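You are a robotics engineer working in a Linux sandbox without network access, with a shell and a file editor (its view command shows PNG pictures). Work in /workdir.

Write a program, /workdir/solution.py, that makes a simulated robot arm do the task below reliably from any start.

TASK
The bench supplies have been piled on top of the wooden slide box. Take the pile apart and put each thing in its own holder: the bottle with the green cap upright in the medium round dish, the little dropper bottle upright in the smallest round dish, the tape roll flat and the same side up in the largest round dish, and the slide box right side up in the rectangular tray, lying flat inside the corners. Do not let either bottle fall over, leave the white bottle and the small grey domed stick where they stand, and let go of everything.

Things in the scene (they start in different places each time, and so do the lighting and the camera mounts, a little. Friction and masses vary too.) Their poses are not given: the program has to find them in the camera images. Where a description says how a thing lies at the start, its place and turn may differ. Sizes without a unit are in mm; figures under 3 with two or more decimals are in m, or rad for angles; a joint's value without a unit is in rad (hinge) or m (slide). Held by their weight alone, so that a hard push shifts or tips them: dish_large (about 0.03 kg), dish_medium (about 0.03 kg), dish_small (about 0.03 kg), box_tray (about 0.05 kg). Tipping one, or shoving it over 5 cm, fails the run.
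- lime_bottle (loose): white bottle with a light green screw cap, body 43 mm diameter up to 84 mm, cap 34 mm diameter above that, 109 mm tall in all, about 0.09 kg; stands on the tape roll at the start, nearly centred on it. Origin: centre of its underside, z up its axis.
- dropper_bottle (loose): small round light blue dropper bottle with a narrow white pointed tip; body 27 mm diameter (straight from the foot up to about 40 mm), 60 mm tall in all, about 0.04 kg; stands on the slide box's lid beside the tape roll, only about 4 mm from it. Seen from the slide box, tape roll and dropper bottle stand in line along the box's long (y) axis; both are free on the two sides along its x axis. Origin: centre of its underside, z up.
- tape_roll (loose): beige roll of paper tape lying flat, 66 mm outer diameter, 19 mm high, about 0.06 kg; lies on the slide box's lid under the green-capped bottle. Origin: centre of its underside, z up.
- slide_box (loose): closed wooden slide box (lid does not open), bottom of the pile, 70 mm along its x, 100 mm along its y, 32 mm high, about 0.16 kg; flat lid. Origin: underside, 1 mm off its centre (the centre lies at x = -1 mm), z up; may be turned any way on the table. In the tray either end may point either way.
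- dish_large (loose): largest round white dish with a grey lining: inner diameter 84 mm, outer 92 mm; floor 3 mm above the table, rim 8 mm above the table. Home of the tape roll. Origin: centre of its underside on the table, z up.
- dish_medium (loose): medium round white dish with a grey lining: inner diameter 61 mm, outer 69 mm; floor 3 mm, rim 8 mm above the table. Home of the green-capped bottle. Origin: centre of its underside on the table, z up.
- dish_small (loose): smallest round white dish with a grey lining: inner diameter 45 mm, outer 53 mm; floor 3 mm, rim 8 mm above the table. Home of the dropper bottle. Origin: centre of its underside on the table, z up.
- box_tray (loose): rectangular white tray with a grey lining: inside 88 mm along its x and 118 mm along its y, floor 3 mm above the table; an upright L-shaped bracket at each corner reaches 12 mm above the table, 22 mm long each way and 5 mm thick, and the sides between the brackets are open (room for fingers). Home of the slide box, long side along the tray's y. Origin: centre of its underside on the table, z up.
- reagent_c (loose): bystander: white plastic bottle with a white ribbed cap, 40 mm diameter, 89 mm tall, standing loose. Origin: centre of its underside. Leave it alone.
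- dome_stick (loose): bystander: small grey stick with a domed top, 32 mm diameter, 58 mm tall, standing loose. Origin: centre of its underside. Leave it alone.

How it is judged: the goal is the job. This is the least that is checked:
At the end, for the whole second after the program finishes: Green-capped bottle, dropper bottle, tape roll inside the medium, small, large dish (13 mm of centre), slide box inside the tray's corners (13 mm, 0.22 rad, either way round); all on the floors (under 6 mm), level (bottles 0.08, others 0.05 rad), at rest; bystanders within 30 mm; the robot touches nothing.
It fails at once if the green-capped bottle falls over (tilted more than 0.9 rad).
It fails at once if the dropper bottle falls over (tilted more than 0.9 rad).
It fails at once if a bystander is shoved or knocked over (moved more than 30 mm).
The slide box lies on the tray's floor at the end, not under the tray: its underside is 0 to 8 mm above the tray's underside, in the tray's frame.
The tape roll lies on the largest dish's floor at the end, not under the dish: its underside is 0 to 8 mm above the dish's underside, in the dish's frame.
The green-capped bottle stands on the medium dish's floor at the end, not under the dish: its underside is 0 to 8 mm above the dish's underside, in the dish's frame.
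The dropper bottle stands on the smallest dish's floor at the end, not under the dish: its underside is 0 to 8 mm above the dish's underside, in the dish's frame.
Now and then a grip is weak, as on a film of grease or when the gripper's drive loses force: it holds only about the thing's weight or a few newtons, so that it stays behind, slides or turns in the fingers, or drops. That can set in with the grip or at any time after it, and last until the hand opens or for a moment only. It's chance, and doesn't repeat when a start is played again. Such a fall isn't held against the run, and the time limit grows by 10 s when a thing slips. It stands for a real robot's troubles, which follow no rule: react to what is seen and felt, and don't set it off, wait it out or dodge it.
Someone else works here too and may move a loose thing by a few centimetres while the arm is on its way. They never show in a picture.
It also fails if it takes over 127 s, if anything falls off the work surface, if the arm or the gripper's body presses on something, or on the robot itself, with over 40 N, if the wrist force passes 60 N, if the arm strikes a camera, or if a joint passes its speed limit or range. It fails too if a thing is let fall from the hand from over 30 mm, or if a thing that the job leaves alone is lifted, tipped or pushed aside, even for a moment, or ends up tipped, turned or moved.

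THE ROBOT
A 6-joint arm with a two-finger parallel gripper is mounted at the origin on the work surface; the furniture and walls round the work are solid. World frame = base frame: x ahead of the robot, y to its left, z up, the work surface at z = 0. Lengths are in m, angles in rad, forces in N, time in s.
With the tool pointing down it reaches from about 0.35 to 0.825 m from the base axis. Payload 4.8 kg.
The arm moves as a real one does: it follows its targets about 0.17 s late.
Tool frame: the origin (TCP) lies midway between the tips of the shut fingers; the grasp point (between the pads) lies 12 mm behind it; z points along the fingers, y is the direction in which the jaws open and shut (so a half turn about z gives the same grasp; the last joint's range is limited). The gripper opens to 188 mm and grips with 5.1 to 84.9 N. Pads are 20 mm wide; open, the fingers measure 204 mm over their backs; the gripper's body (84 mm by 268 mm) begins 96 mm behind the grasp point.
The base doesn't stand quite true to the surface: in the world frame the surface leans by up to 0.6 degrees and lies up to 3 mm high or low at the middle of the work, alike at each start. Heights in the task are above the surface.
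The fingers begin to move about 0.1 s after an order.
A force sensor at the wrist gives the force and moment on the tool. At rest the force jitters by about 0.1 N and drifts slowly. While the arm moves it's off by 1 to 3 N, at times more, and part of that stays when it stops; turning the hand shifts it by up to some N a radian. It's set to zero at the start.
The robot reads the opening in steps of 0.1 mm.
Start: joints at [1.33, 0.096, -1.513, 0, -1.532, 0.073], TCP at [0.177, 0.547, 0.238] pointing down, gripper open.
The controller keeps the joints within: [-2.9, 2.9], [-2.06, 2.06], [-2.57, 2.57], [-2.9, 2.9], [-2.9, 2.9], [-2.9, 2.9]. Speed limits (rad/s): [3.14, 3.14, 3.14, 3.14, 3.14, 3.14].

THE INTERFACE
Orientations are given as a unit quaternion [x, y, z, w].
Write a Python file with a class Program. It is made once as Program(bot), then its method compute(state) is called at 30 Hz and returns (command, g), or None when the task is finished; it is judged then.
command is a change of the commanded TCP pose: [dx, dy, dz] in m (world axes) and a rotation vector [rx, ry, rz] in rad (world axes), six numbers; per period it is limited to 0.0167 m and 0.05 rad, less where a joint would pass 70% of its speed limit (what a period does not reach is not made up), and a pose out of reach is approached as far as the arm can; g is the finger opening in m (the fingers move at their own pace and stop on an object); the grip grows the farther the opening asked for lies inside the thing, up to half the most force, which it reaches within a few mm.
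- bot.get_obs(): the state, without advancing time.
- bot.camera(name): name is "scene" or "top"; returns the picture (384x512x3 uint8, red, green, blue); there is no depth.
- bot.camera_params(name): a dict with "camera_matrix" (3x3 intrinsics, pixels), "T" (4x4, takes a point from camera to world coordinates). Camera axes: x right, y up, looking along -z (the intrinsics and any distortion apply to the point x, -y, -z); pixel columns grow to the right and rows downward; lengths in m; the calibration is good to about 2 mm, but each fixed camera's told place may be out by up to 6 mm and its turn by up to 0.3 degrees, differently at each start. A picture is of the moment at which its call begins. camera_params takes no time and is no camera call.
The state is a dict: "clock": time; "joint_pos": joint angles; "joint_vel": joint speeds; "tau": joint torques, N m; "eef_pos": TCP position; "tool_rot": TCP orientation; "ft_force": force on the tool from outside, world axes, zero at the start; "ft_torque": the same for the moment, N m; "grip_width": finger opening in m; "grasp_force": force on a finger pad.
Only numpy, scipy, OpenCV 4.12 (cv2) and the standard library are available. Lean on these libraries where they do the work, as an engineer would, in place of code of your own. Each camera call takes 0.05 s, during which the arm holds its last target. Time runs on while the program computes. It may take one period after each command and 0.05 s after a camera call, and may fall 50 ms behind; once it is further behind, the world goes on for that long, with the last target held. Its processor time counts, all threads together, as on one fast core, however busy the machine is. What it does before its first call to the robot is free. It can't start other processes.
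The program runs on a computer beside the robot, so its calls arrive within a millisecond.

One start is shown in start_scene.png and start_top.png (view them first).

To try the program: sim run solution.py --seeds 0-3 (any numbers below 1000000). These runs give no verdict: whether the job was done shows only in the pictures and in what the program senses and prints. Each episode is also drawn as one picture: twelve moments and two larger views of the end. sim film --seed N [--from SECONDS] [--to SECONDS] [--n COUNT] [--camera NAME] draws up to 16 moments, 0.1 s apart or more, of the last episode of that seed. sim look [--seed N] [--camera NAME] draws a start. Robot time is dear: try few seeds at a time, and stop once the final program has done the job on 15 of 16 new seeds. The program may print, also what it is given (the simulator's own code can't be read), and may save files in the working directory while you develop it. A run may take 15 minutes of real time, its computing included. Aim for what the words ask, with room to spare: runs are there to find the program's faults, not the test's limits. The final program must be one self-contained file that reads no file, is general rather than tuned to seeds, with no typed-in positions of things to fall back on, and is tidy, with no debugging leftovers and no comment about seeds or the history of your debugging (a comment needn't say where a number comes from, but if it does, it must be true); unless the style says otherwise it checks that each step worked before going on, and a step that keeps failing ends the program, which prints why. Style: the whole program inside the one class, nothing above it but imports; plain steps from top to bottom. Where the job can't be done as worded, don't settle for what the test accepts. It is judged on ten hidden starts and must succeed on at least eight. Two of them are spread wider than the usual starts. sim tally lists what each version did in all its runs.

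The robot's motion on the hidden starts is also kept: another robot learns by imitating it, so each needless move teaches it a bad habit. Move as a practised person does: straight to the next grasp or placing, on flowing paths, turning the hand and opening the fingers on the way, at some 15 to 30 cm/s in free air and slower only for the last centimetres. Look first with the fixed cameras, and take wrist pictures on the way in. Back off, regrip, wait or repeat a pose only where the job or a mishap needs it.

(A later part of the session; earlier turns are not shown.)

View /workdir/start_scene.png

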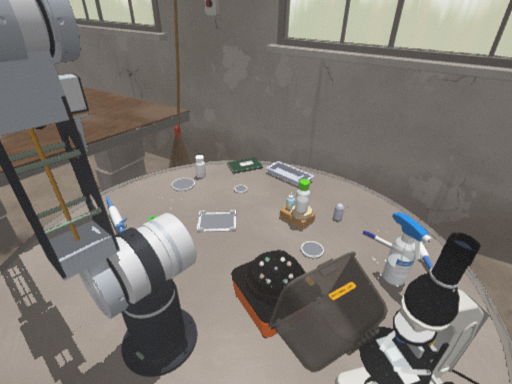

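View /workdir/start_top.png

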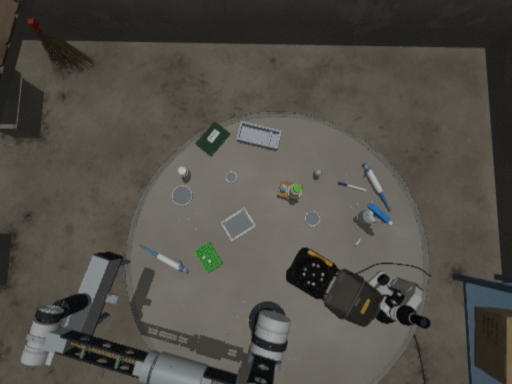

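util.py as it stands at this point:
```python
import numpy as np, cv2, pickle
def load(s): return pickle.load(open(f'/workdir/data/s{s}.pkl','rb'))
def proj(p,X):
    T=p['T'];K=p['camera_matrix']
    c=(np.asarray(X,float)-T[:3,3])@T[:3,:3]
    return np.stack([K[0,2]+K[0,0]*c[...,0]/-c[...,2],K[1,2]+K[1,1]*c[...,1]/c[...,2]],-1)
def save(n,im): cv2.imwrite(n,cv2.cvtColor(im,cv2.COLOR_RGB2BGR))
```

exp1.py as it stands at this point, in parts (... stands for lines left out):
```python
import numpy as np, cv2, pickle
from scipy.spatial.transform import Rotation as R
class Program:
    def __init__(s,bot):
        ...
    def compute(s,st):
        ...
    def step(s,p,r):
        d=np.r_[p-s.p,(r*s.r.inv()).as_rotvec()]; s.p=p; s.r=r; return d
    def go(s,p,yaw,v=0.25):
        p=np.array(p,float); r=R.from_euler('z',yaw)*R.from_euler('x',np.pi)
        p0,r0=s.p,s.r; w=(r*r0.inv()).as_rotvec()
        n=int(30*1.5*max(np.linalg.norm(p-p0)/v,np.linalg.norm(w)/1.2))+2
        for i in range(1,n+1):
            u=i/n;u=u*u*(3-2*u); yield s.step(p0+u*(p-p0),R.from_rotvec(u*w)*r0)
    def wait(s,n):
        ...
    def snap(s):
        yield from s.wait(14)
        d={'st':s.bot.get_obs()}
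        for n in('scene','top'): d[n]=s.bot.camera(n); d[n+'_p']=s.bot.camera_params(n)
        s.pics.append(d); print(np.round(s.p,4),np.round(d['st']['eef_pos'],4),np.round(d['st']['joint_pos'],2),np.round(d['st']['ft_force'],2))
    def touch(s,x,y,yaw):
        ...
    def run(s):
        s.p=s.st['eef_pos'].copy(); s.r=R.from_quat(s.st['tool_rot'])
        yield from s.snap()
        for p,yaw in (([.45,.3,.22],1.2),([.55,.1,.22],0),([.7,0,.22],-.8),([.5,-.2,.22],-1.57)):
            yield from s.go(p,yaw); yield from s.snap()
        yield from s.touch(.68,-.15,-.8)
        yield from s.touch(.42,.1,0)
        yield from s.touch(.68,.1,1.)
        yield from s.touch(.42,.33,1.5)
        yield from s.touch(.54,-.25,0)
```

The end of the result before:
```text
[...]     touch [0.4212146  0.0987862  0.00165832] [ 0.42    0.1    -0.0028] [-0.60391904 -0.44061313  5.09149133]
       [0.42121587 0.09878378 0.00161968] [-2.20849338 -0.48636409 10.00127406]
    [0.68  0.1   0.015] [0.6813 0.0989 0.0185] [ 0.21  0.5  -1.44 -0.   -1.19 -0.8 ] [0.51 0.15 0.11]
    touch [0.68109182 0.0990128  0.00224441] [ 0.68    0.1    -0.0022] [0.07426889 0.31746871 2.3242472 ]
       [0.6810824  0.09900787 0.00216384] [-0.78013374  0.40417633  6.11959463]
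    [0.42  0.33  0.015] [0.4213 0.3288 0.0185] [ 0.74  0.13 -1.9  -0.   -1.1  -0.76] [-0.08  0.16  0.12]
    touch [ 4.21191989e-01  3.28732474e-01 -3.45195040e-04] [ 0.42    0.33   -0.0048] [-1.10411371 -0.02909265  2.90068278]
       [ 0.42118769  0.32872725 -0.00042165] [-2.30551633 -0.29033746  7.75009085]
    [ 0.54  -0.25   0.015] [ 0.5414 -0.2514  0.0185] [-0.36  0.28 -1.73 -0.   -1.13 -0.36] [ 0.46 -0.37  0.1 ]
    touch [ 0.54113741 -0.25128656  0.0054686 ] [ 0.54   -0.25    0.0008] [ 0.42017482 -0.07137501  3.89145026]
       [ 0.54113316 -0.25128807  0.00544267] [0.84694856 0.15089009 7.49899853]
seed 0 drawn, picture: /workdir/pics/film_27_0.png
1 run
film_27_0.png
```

```bash
cd /workdir; python3 - <<'E'
from util import *
log,pics=pickle.load(open('data/exp1.pkl','rb'))
for cam in('scene','top'):
    ims=[]
    for d in pics[1:10]:
        im=cv2.resize(d[cam][20:320,100:400] if cam=='top' else d[cam][0:300,100:400],None,fx=2,fy=2,interpolation=cv2.INTER_CUBIC)
        u=(proj(d[cam+'_p'],d['st']['eef_pos'])-[100,20 if cam=='top' else 0]+.5)*2-.5
        cv2.circle(im,tuple(np.round(u).astype(int)),2,(255,0,0),-1)
        ims.append(im)
    save(f'e_{cam}.png',np.vstack([np.hstack(ims[i*3:i*3+3]) for i in range(3)]))
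t=np.array([l[0]['clock'] for l in log]);p=np.array([l[0]['eef_pos'] for l in log]);c=np.array([l[1] for l in log])
for i in list(range(10,85,2)): print(round(t[i],3),np.round(c[i]*1e3,1),np.round(p[i]*1e3,1),np.round(log[i][0]['ft_force'],2),log[i][0]['grip_width'])
E
```

View /workdir/e_scene.png

View /workdir/e_top.png

View /workdir/pics/film_27_0.png

```text
0.333 [176.4 548.1 235.3] [176.4 548.1 235.4] [-0.03 -0.01 -0.07] 0.142168
0.4 [176.4 548.1 235.3] [176.4 548.2 235.4] [ 0.01 -0.06  0.05] 0.126048
0.467 [176.5 547.9 235.3] [176.4 548.2 235.4] [-0.02 -0.12  0.03] 0.109928
0.633 [177.9 546.7 235.3] [176.4 548.1 235.4] [-0.04 -0.11 -0.09] 0.081744
0.7 [180.6 544.3 235.1] [176.4 548.2 235.4] [-0.12 -0.15  0.02] 0.08039199999999999
0.767 [184.5 540.8 234.9] [176.4 548.1 235.4] [-0.47 -0.02  0.15] 0.08008
0.833 [189.5 536.2 234.6] [177.2 548.  236.6] [-1.07  0.15  0.16] 0.07997599999999999
0.9 [195.5 530.7 234.3] [179.  546.4 238.1] [-3.37  1.39 -0.07] 0.07997599999999999
0.967 [202.5 524.4 233.9] [184.4 541.8 238.1] [-0.53 -0.2  -0.85] 0.07997599999999999
1.033 [210.4 517.2 233.4] [189.9 536.3 237.9] [-0.31  1.05  0.61] 0.07997599999999999
1.1 [219.1 509.3 232.9] [196.6 529.8 237.6] [-0.3   0.29 -0.38] 0.07997599999999999
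1.167 [228.5 500.8 232.4] [204.1 522.6 237.2] [-0.01  0.18 -0.57] 0.07997599999999999
1.233 [238.5 491.7 231.9] [212.4 515.1 236.7] [-0.21  0.63 -0.32] 0.07997599999999999
1.3 [249.1 482.1 231.3] [221.4 507.1 236.2] [-1.6   0.12 -0.25] 0.07997599999999999
1.367 [260.1 472.2 230.6] [231.  498.6 235.8] [-0.46  1.97 -0.9 ] 0.07997599999999999
1.433 [271.5 461.8 230. ] [241.1 489.5 235.2] [ 0.1  -0.5  -0.48] 0.07997599999999999
1.5 [283.2 451.2 229.4] [251.6 479.9 234.7] [ 0.15  1.35 -0.19] 0.07997599999999999
1.567 [295.1 440.4 228.7] [262.7 470.  234.1] [-1.01  0.41 -0.1 ] 0.07997599999999999
1.633 [307.1 429.5 228. ] [274.  459.7 233.5] [0.13 0.26 0.96] 0.07997599999999999
1.7 [319.2 418.6 227.3] [285.7 449.2 232.9] [-0.34  0.25 -0.22] 0.07997599999999999
1.767 [331.2 407.7 226.7] [297.5 438.5 232.2] [-0.48  1.86 -1.03] 0.07997599999999999
1.833 [343.1 396.9 226. ] [309.5 427.6 231.5] [-0.1   0.49 -0.06] 0.07997599999999999
1.9 [354.8 386.3 225.3] [321.4 416.8 230.9] [ 0.49 -0.23 -0.12] 0.07997599999999999
1.967 [366.2 375.9 224.7] [333.4 405.9 230.2] [ 0.97 -0.65 -0.41] 0.07997599999999999
2.033 [377.3 365.9 224.1] [345.2 395.2 229.6] [1.07 0.63 0.  ] 0.07997599999999999
2.1 [387.8 356.4 223.5] [356.7 384.6 228.9] [-0.34  0.17  0.62] 0.07997599999999999
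2.167 [397.8 347.3 222.9] [368.  374.3 228.6] [-0.52  0.12 -0.95] 0.07997599999999999
2.233 [407.2 338.8 222.4] [378.9 364.1 228.7] [-0.14  0.66  0.38] 0.07997599999999999
2.3 [415.9 330.9 221.9] [389.2 353.8 228.6] [-0.06  1.1   1.31] 0.07997599999999999
2.367 [423.8 323.7 221.5] [398.7 343.6 227.2] [-0.62  0.03 -0.72] 0.07997599999999999
2.433 [430.8 317.4 221.1] [407.9 333.6 225.7] [ 0.34  0.27 -1.36] 0.07997599999999999
2.5 [436.9 311.9 220.7] [417.3 324.3 225.3] [ 0.28 -0.97 -0.84] 0.07997599999999999
2.567 [441.9 307.3 220.5] [424.9 317.3 224.9] [ 0.   -0.17  0.29] 0.07997599999999999
2.633 [445.8 303.8 220.2] [431.8 311.6 224.6] [ 0.34 -0.66 -0.2 ] 0.07997599999999999
2.7 [448.4 301.4 220.1] [437.7 307.4 224.2] [ 0.13  0.3  -0.87] 0.07997599999999999
2.767 [449.8 300.2 220. ] [442.6 304.  223.8] [ 0.93  0.82 -0.9 ] 0.07997599999999999
2.833 [450. 300. 220.] [446.2 301.4 223.5] [ 0.44  0.17 -0.08] 0.07997599999999999
2.9 [450. 300. 220.] [448.7 299.7 223.3] [ 0.63 -0.49 -0.01] 0.07997599999999999
```

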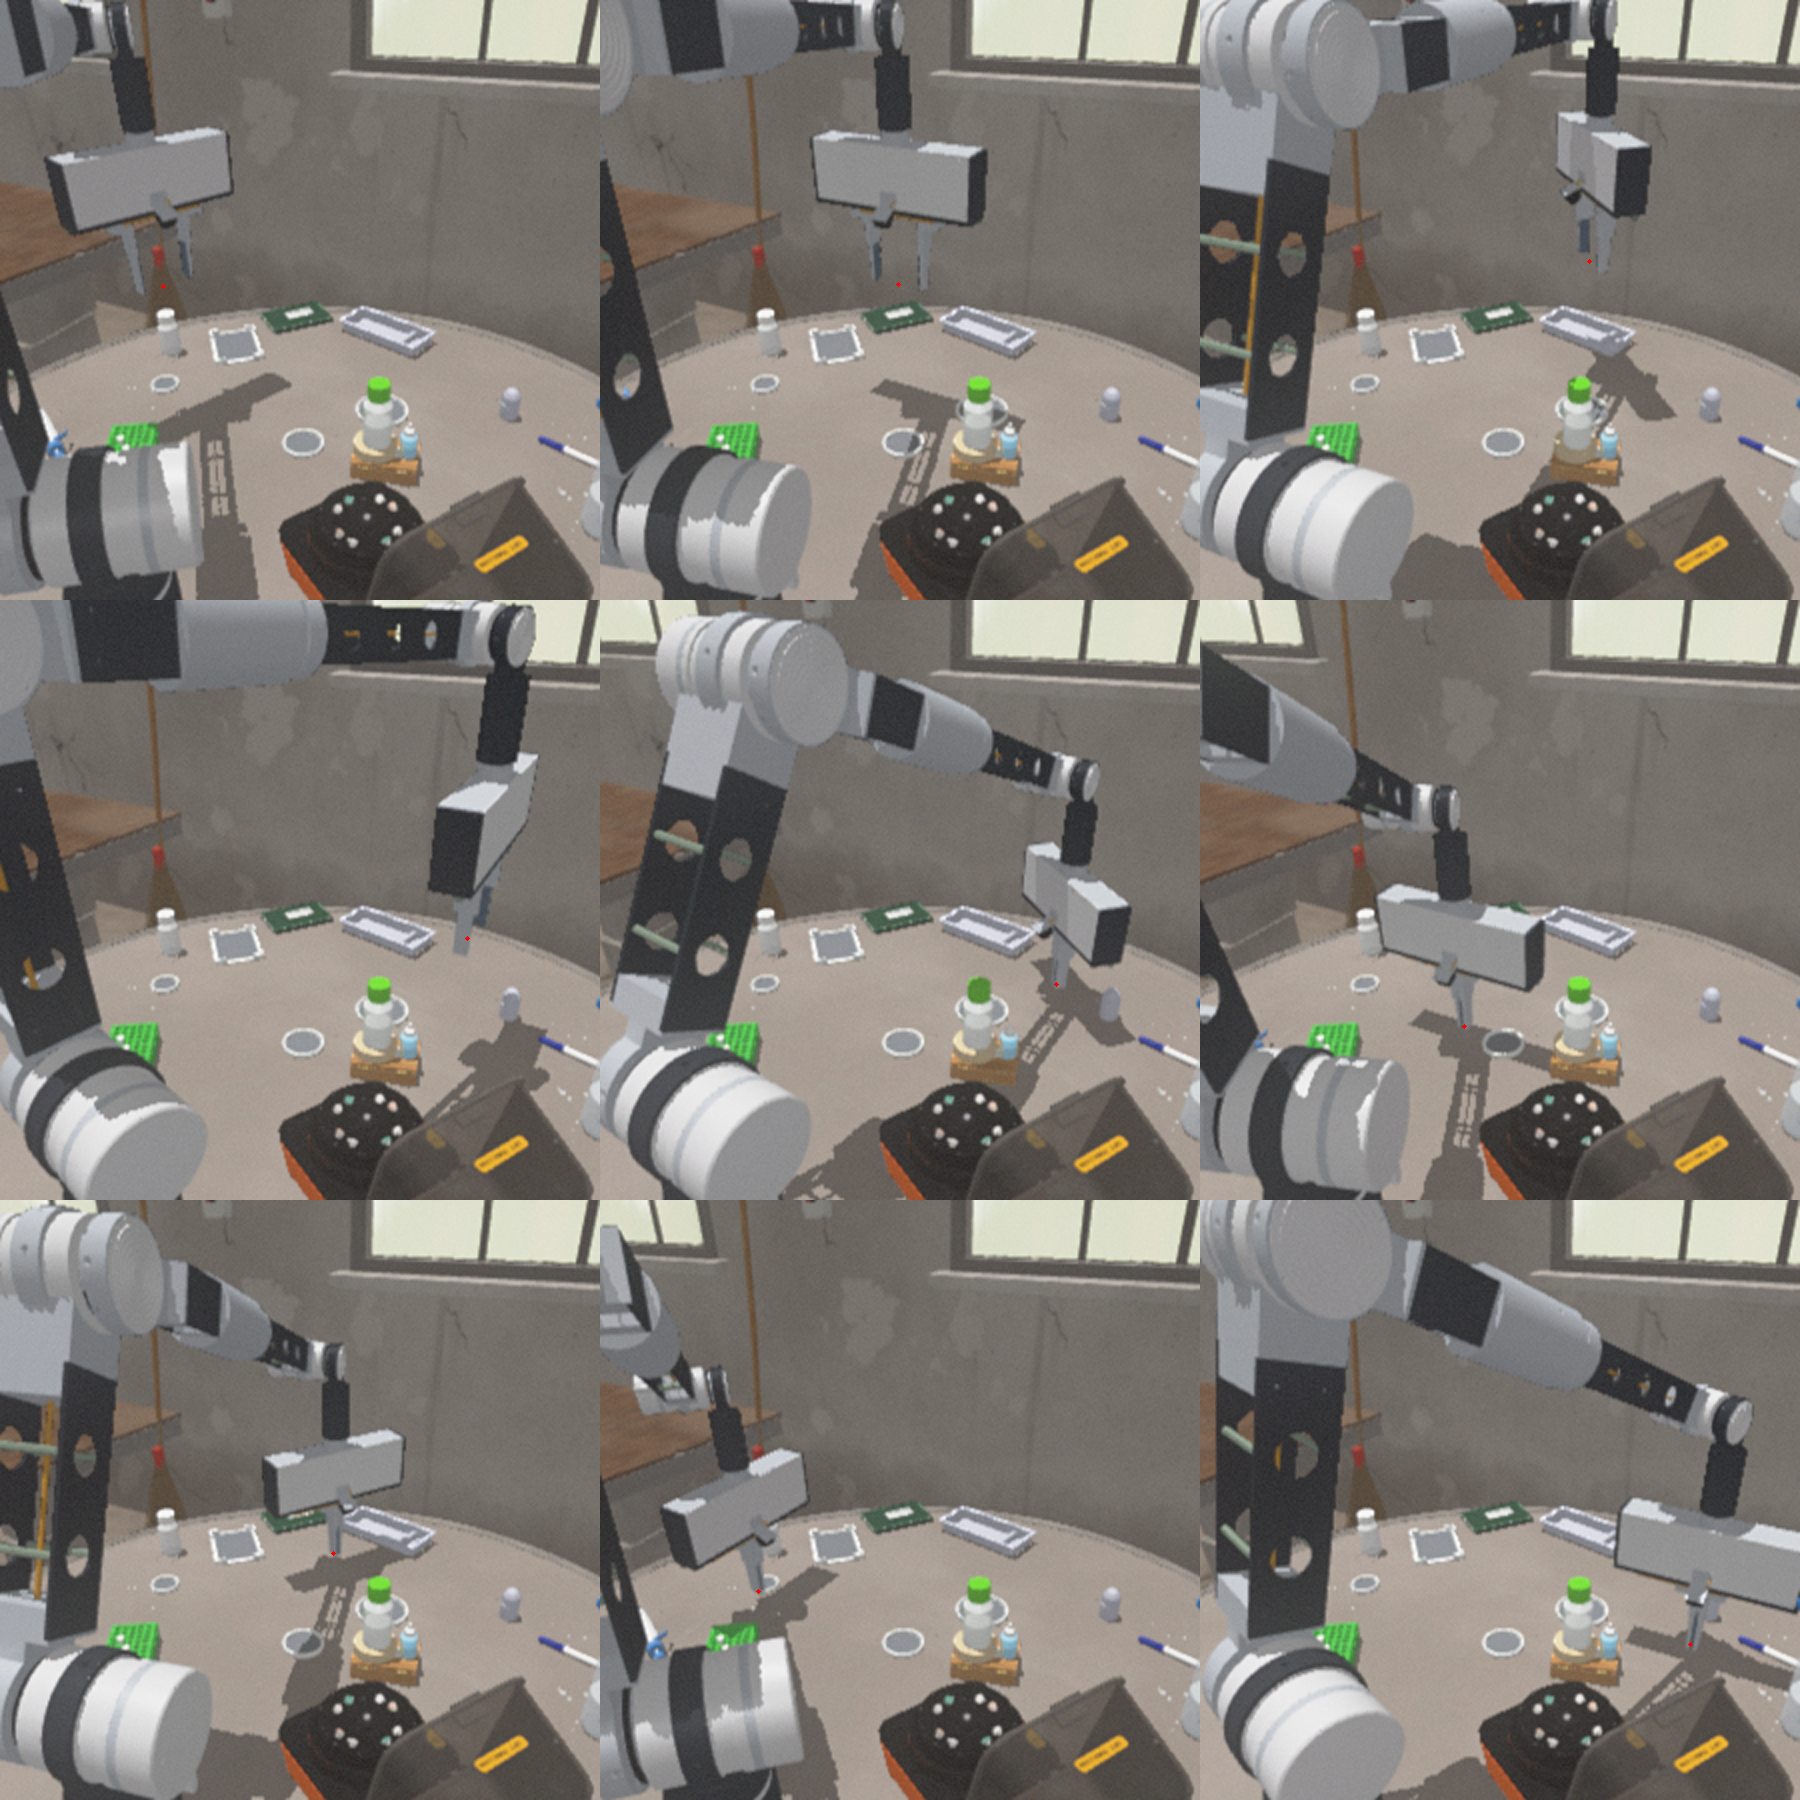

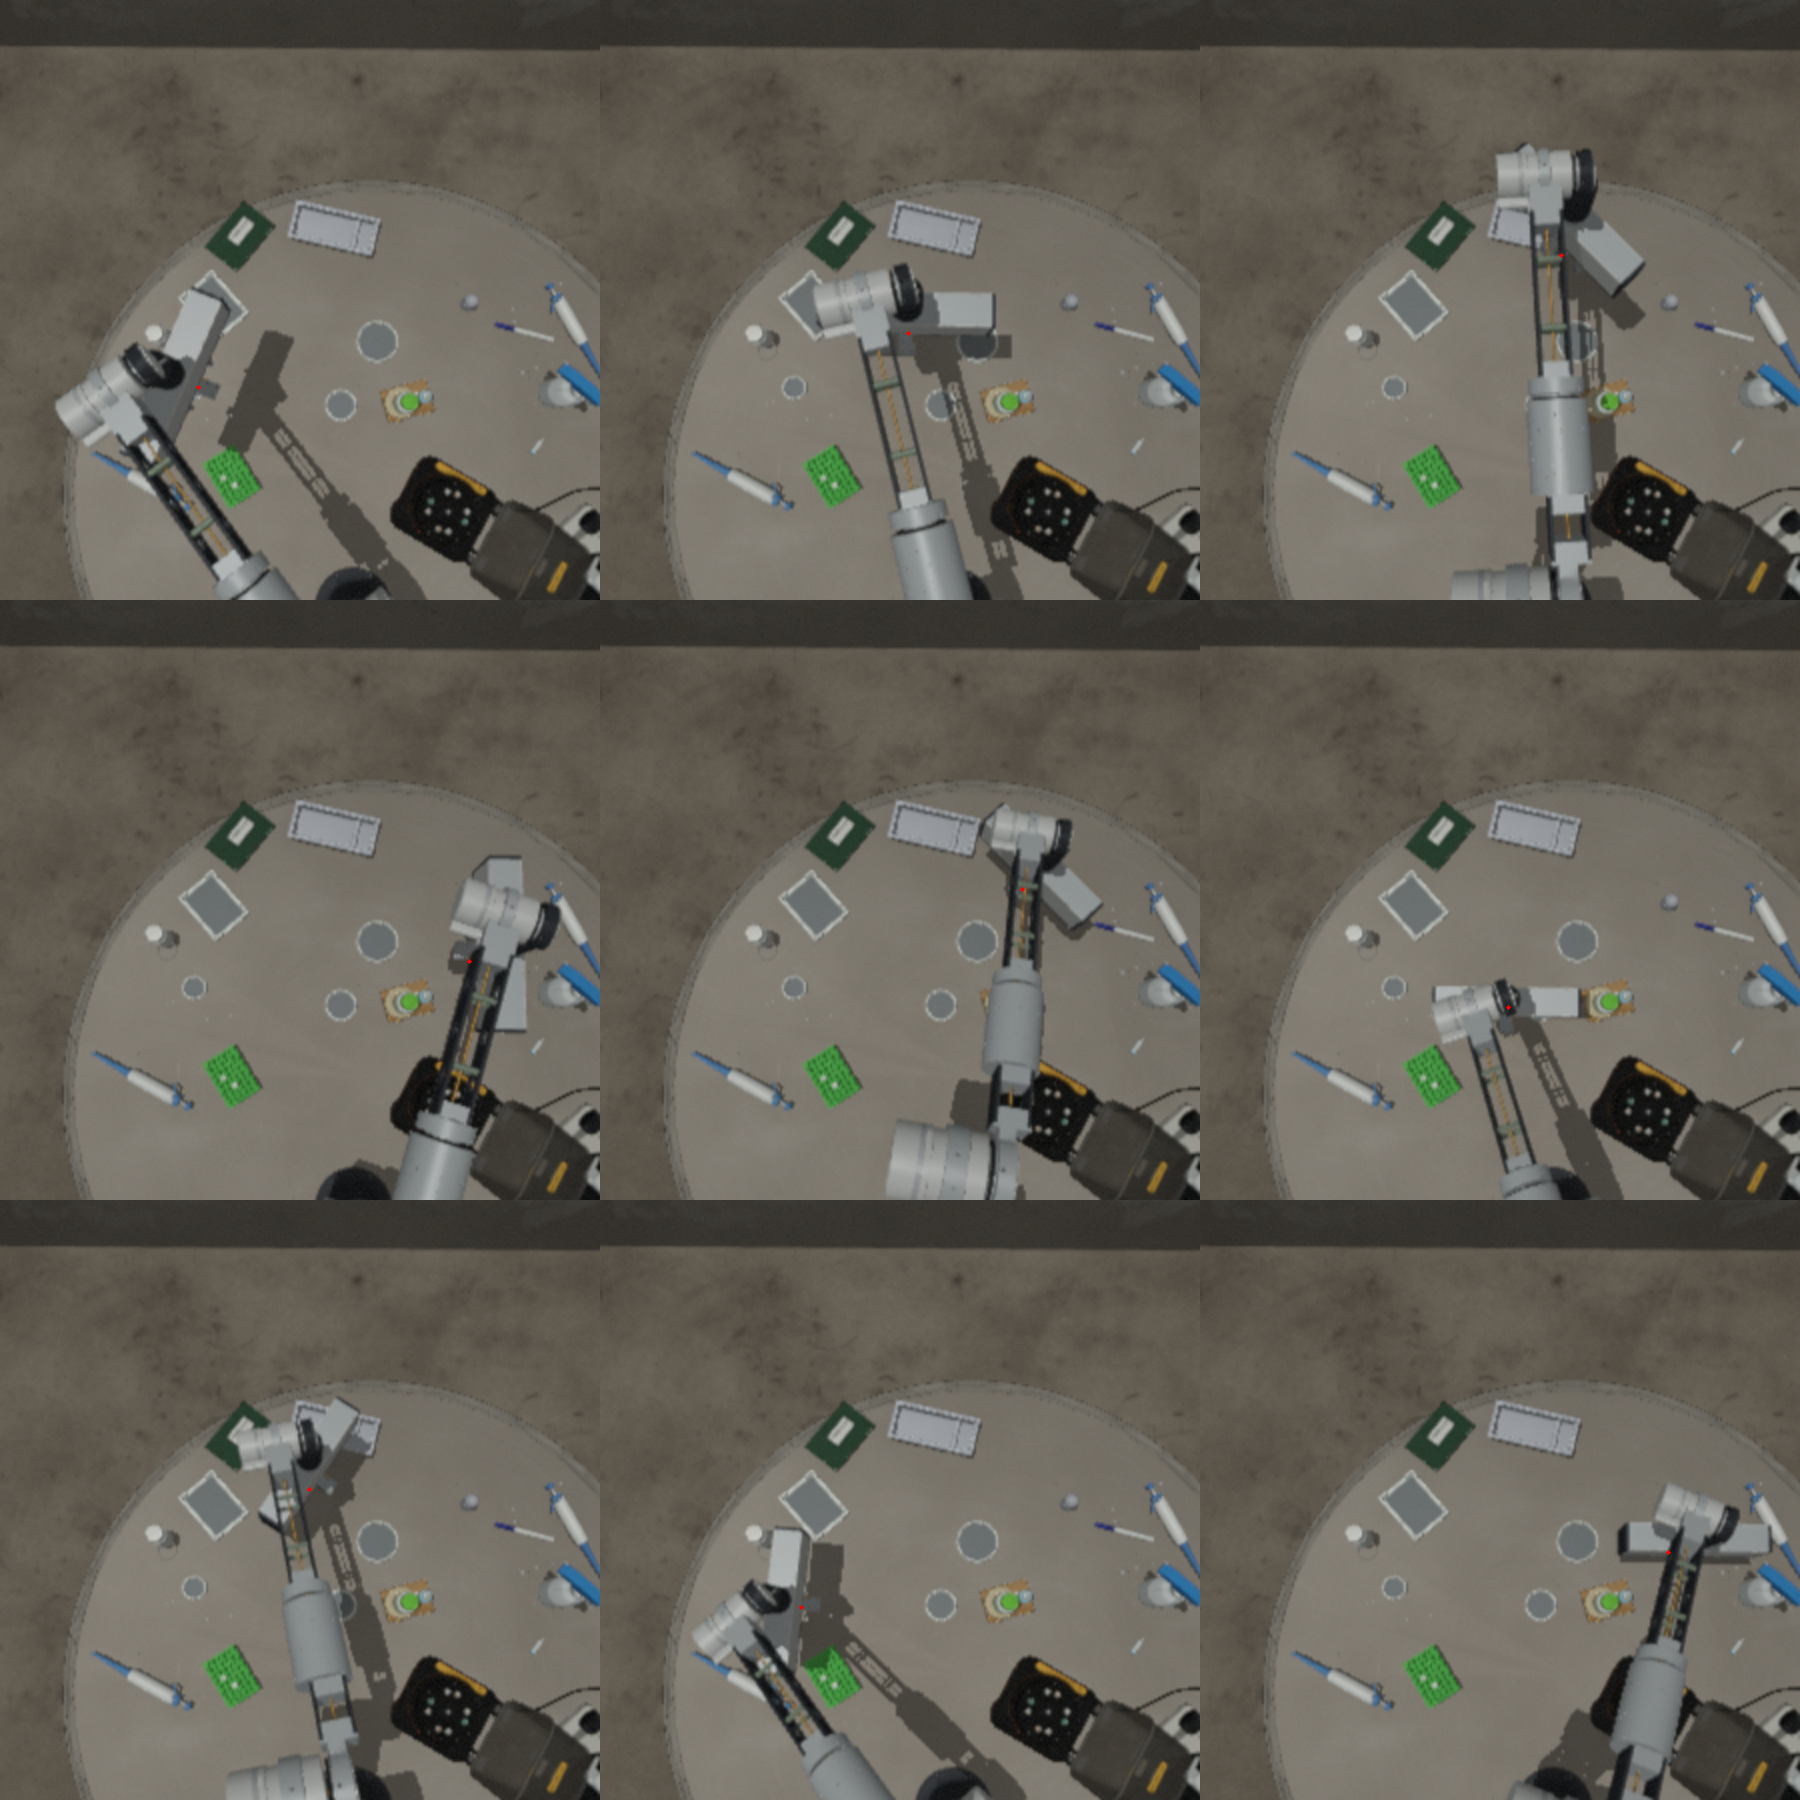

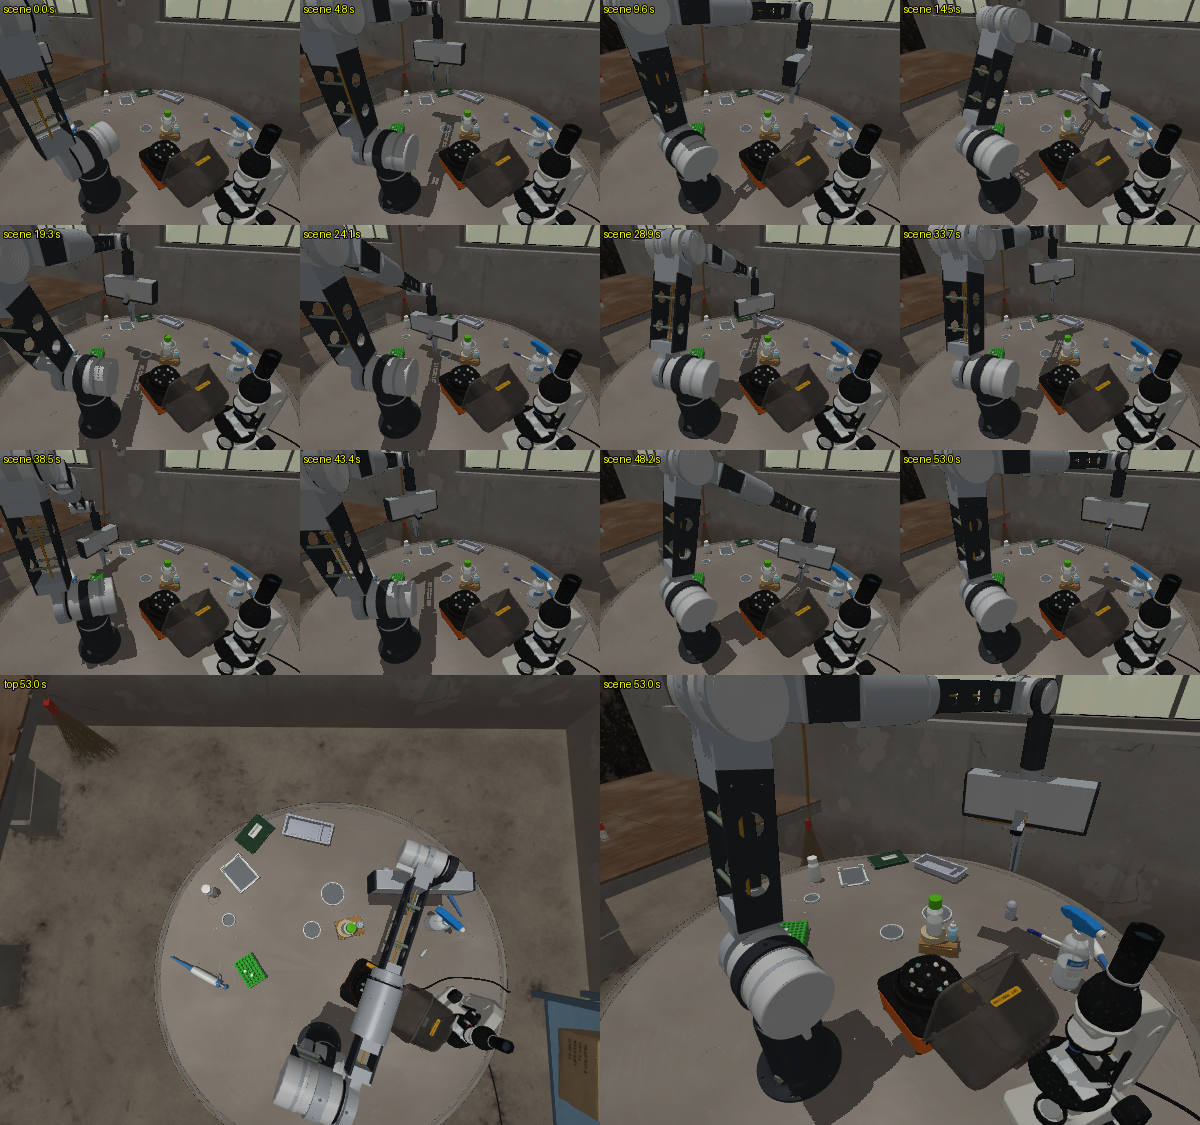

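```bash
cd /workdir; python3 - <<'E'
from util import *
P=np.array([[.6812,-.1511,4.7],[.4212,.0988,1.7],[.6811,.099,2.28],[.4212,.3287,-.32],[.5411,-.2513,5.5]])
A=np.c_[P[:,:2],np.ones(5)];w=np.linalg.lstsq(A,P[:,2],rcond=None)[0];print(w,A@w-P[:,2])
def patch(d,cam,c,z):
    X,Y=np.meshgrid(c[0]+np.arange(-.08,.08,.001),c[1]+np.arange(-.1,.1,.001),indexing='ij')
    uv=proj(d[cam+'_p'],np.stack([X,Y,0*X+z],-1)).astype(np.float32)
    return cv2.remap(cv2.cvtColor(d[cam][0],cv2.COLOR_RGB2GRAY),uv[...,0],uv[...,1],cv2.INTER_CUBIC).astype(np.float32)
out=[]
for s in range(24):
    r=[]
    for cam in('top','scene'):
        for c,z in(((.82,.04),.015),((.585,-.37),.01)):
            a=patch(load(1 if 0 else 9),cam,c,z) if c[1]>0 else patch(load(4),cam,c,z);b=patch(load(s),cam,c,z)
            m=cv2.matchTemplate(b,a[25:-25,25:-25],cv2.TM_CCOEFF_NORMED);i=np.unravel_index(m.argmax(),m.shape);r+=[i[0]-25,i[1]-25]
    out.append(r)
out=np.array(out);out=out-np.median(out,0);print(out,out.std(0))
log,pics=pickle.load(open('data/exp1.pkl','rb'))
ims=[]
for k in (1,2,3,4,5,6,7,9):
    d=pics[k];u=proj(d['scene_p'],d['st']['eef_pos']+[0,0,.13]).astype(int)
    ims.append(cv2.resize(cv2.getRectSubPix(d['scene'],(120,120),tuple(map(float,u))),None,fx=4,fy=4,interpolation=cv2.INTER_NEAREST))
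save('h.png',np.vstack([np.hstack(ims[:4]),np.hstack(ims[4:])]))
E
```

View /workdir/h.png

```text
[ 1.82551877 -9.68647669  2.00991646] [ 0.01708648  0.12180107  0.01431611 -0.08511992 -0.06808374]
[[  3.5  -3.    3.   -1.    0.   -4.   -2.5  -3. ]
 [ -6.5   7.   -4.    8.    0.   -1.    0.5   0. ]
 [  5.5  -1.    5.    0.   -5.    3.   -6.5   6. ]
 [  0.5  -5.    1.   -8.   -1.    1.    1.5   2. ]
 [ -7.5   0.   -8.    2.   -5.    2.   -2.5   1. ]
 [ -1.5   0.   -2.    0.    0.    1.    2.5   0. ]
 [  0.5  -3.    3.   -4.    8.    5.    7.5   2. ]
 [  2.5   0.    4.    0.   -7.   -3.   -5.5   1. ]
 [ -0.5  -4.   -1.   -4.   10.    0.    9.5  -1. ]
 [  5.5   0.    7.    1.    2.    4.   -0.5   1. ]
 [ -0.5   2.   -1.    3.    9.    3.    5.5   2. ]
 [-12.5  -5.   -7.   -2.  -15.   -3.   -7.5  -1. ]
 [  0.5   3.   -1.    4.    1.   -3.    0.5  -2. ]
 [  4.5   1.    4.    0.    2.    0.    1.5   0. ]
 [  0.5  18.    1.    7.    4.    7.    1.5   6. ]
 [ -0.5   4.    0.    3.    0.   -6.   -3.5  -5. ]
 [ -3.5  -6.   -2.   -6.   -1.    0.   -0.5   4. ]
 [ -7.5   1.   -6.    2.   -2.    5.    3.5   6. ]
 [ -0.5   4.    1.    7.    1.   -5.   -1.5  -3. ]
 [  2.5   7.    5.    9.  -13.    1.   -8.5   5. ]
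 [  2.5  13.    0.   -6.    7.   -6.    4.5  -5. ]
 [  7.5  14.    6.    4.   15.    5.   10.5   0. ]
 [ -0.5  -3.   -2.   -3.  -14.   -4.  -12.5  -1. ]
 [ -2.5 -16.    0.   -3.    1.    0.   -1.5   0. ]] [4.56131073 7.03364928 3.90779136 4.49980709 7.18976414 3.66192876
 5.47468924 3.09317124]
```

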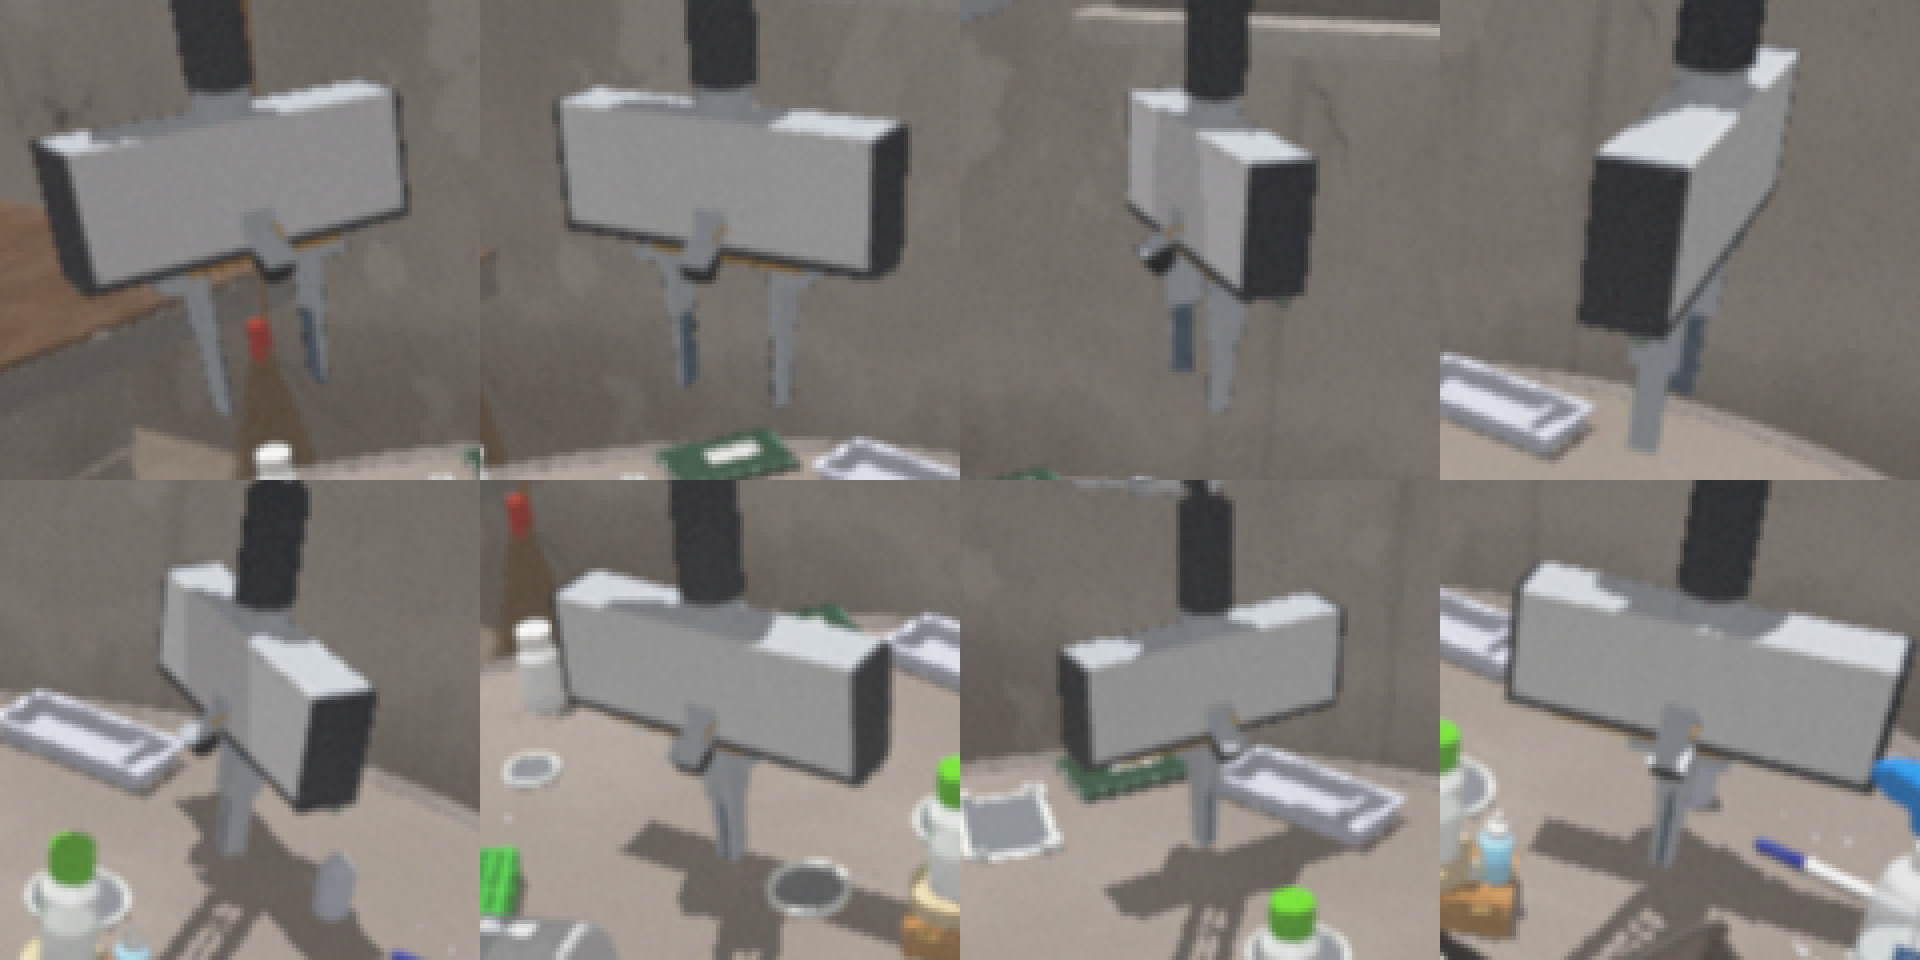

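```bash
cd /workdir; python3 - <<'E'
s=open('exp1.py').read()
s=s[:s.index("        for p,yaw in ((")].replace('exp1.pkl','exp2.pkl').replace("def go(s,p,yaw,v=0.25):","def go(s,p,yaw,tx=0,ty=0,v=0.3):").replace("R.from_euler('z',yaw)*","R.from_euler('z',yaw)*R.from_euler('xy',[tx,ty])*").replace('s.wait(14)','s.wait(9)')
s+='''        for a in (([.45,.3,.22],1.2),([.5,.15,.25],.45,.6,0),([.5,.15,.25],.45,-.6,0),([.55,.1,.25],.45,0,-.7),([.45,.1,.25],.45,0,.5),([.5,0,.4],-1.1),([.5,0,.25],-1.1,0,.5),([.55,0,.22],-2.3)):
            yield from s.go(*a); yield from s.snap()
'''
open('exp2.py','w').write(s)
E
sim run exp2.py --seeds 0
cat > fithand.py <<'E'
from util import *
from scipy.spatial.transform import Rotation as R
from scipy.optimize import least_squares
from scipy.ndimage import map_coordinates
pics=pickle.load(open('data/exp1.pkl','rb'))[1]+pickle.load(open('data/exp2.pkl','rb'))[1]
def cam(p,e):
    T=p['T'].copy();T[:3,3]+=e[:3];T[:3,:3]=R.from_rotvec(e[3:]).as_matrix()@T[:3,:3];return {'T':T,'camera_matrix':p['camera_matrix']}
def edges(m):
    hx,hy,zl,zt=m; u=np.linspace(-1,1,7)*.75; E=[]
    for s in(1,-1):
        for y in np.r_[np.linspace(-.11,-.035,5),np.linspace(.035,.11,5)]: E.append([[s*hx,y,-zl],[0,1,0],[0,0,1],[s,0,0]])
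        for t in(1,-1):
            for z in (zl+zt)/2+u*(zt-zl)/2: E.append([[s*hx,t*hy,-z],[0,0,1],[0,t,0],[s,0,0]])
        for x in u*hx: E.append([[x,s*hy,-zt],[1,0,0],[0,s,0],[0,0,-1]])
    return np.array(E,float)
def measure(d,n,e,m,rng):
    p=cam(d[n+'_p'],e);r=R.from_quat(d['st']['tool_rot']).as_matrix();E=edges(m)@r.T;X=E[:,0]+d['st']['eef_pos']
    v=p['T'][:3,3]-X;v/=np.linalg.norm(v,axis=1)[:,None];vis=(v*E[:,3]).sum(1)>.3
    u=proj(p,X);t=proj(p,X+.001*E[:,1])-u;o=proj(p,X+.001*E[:,2])-u;N=np.c_[-t[:,1],t[:,0]];N/=np.linalg.norm(N,axis=1)[:,None];N*=np.sign((N*o).sum(1))[:,None]
    k=np.arange(-rng,rng+.01,.25);g=d[n].astype(float).mean(2)
    f=lambda kk:map_coordinates(g,[u[:,1,None]+N[:,1,None]*kk,u[:,0,None]+N[:,0,None]*kk],order=1)
    a,b=f(k-.75),f(k+.75);s=(a-b);i=s.argmax(1);w=np.clip(s-.7*s.max(1)[:,None],0,None)*(abs(k-k[i][:,None])<1.5)+1e-9;off=(w*k).sum(1)/w.sum(1)
    j=np.arange(len(i));ok=vis&(b[j,i]<.7*a[j,i])&(abs(off)<rng-.4)
    return ok,u+N*off[:,None],N
x=np.r_[np.zeros(12),.035,.128,.118,.2]
for rng in(5,4,3,2,2):
    M=[(d,n,c)+measure(d,n,x[6*c:6*c+6],x[12:],rng) for d in pics for c,n in enumerate(('scene','top'))]
    def res(x,split=False):
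        o=[]
        for d,n,c,ok,u,N in M:
            X=R.from_quat(d['st']['tool_rot']).apply(edges(x[12:])[:,0])+d['st']['eef_pos']
            o.append(((proj(cam(d[n+'_p'],x[6*c:6*c+6]),X)-u)*N).sum(1)[ok]/.3)
        return o if split else np.concatenate(o+[x[:12]/np.tile([.0035]*3+[.003]*3,2)])
    x=least_squares(res,x,loss='cauchy',x_scale=.001).x;print(np.round(x*1e3,1))
for (d,n,*_),r in zip(M,res(x,True)): 
    if len(r):print(n,len(r),np.round(np.median(abs(r))*.3,2),end='; ')
np.save('handfit.npy',x)
ims=[]
for d,n,c,ok,u,N in M[20::2]+M[21::2][:3]:
    p=cam(d[n+'_p'],x[6*c:6*c+6]);r=R.from_quat(d['st']['tool_rot']);o=np.round(proj(p,d['st']['eef_pos']+r.apply([0,0,-.12])))-60
    im=cv2.resize(cv2.getRectSubPix(d[n],(121,121),tuple(o+60)),None,fx=4,fy=4,interpolation=cv2.INTER_CUBIC)
    for q in u[ok]: cv2.circle(im,tuple(((q-o+.5)*4).astype(int)),1,(0,255,0),-1)
    for q in proj(p,d['st']['eef_pos']+r.apply([[0,.04,0],[0,-.04,0],[.042,.134,-.108],[-.042,.134,-.108],[.042,-.134,-.108],[-.042,-.134,-.108],[-.06,0,-.108],[-.08,0,-.108],[-.06,0,-.09]])): cv2.circle(im,tuple(((q-o+.5)*4).astype(int)),2,(255,0,0),-1)
    ims.append(im)
save('h.png',np.vstack([np.hstack(ims[i*4:i*4+4]) for i in range(3)]))
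E
python3 fithand.py
```

View /workdir/h.png

```text
seed 0: ran (16.9 s)
  peaks (forces smoothed over 0.04 s; joint_speed as a share of its limit): {'wrist_N': 3.62, 'joint_speed': 0.43}
  printed:
    [0.1764 0.5481 0.2353] [0.1764 0.5481 0.2354] [ 1.33  0.1  -1.51  0.   -1.53  0.07] [-0.06 -0.06 -0.02]
    [0.45 0.3  0.22] [0.4508 0.2983 0.2232] [ 0.66  0.01 -1.64 -0.   -1.5  -0.54] [-0.07  0.07 -0.28]
    [0.5  0.15 0.25] [0.5018 0.1478 0.2526] [-0.01  0.15 -1.5   0.54 -1.75 -0.43] [ 0.62 -0.31 -0.  ]
    [0.5  0.15 0.25] [0.5006 0.1511 0.2536] [ 0.75 -0.01 -1.77 -0.57 -1.58  0.36] [ 0.61 -0.33 -0.12]
    [0.55 0.1  0.25] [0.5492 0.0964 0.2506] [ 0.11 -0.55 -2.17  0.27 -0.88 -0.44] [0.63 0.2  0.4 ]
    [0.45 0.1  0.25] [0.4521 0.0989 0.2524] [ 0.35  0.25 -1.4  -0.06 -1.98 -0.11] [ 0.23 -0.42 -0.36]
    [0.5 0.  0.4] [ 0.5007 -0.0006  0.4023] [ 0.09 -0.04 -1.35 -0.   -1.84  1.18] [ 0.22 -1.08 -0.07]
    [0.5  0.   0.25] [ 0.5023 -0.0028  0.2555] [-0.2   0.17 -1.44  0.39 -1.83  0.94] [-0.39 -0.8  -0.13]
    [0.55 0.   0.22] [ 0.5492 -0.0008  0.2217] [ 0.07  0.04 -1.6   0.01 -1.51  2.37] [-0.72 -1.5   0.18]
seed 0 drawn, picture: /workdir/pics/film_28_0.png
1 run
[ 3.600e+00  2.100e+00 -6.000e-01 -6.300e+00 -1.000e+00  6.200e+00
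 -4.300e+00 -1.300e+00  4.000e-01  1.100e+00  2.000e-01  4.200e+00
  2.480e+01  1.284e+02  1.166e+02  2.214e+02]
[ 2.800e+00  2.000e+00 -3.400e+00 -4.900e+00 -3.500e+00  6.200e+00
 -6.100e+00  2.000e-01 -1.200e+00 -6.000e-01 -1.600e+00  4.900e+00
  2.460e+01  1.283e+02  1.326e+02  2.216e+02]
[  2.8   1.7  -3.2  -4.8  -3.3   6.4  -5.7   0.   -0.8  -0.4  -1.2   4.7
  24.5 128.3 132.4 221.7]
[ 2.800e+00  1.700e+00 -3.200e+00 -4.800e+00 -3.400e+00  6.400e+00
 -5.900e+00  1.000e-01 -1.000e+00 -5.000e-01 -1.400e+00  4.700e+00
  2.450e+01  1.283e+02  1.325e+02  2.217e+02]
[ 2.800e+00  1.700e+00 -3.200e+00 -4.800e+00 -3.400e+00  6.400e+00
 -5.800e+00  1.000e-01 -9.000e-01 -4.000e-01 -1.300e+00  4.700e+00
  2.450e+01  1.283e+02  1.325e+02  2.217e+02]
scene 8 0.11; top 17 0.17; scene 24 0.08; top 9 0.07; scene 24 0.18; top 8 0.03; scene 19 0.3; top 10 0.23; scene 7 0.05; top 14 0.08; scene 37 0.2; top 14 0.07; scene 37 0.18; top 11 0.06; scene 38 0.08; top 13 0.12; scene 38 0.13; top 9 0.09; scene 37 0.1; top 14 0.07; scene 8 0.08; top 18 0.16; scene 24 0.11; top 9 0.08; scene 24 0.11; top 10 0.14; scene 24 0.13; top 8 0.05; scene 32 0.19; top 37 0.08; scene 24 0.09; top 35 0.07; top 14 0.18; top 28 0.11; scene 24 0.08; top 14 0.21;
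```

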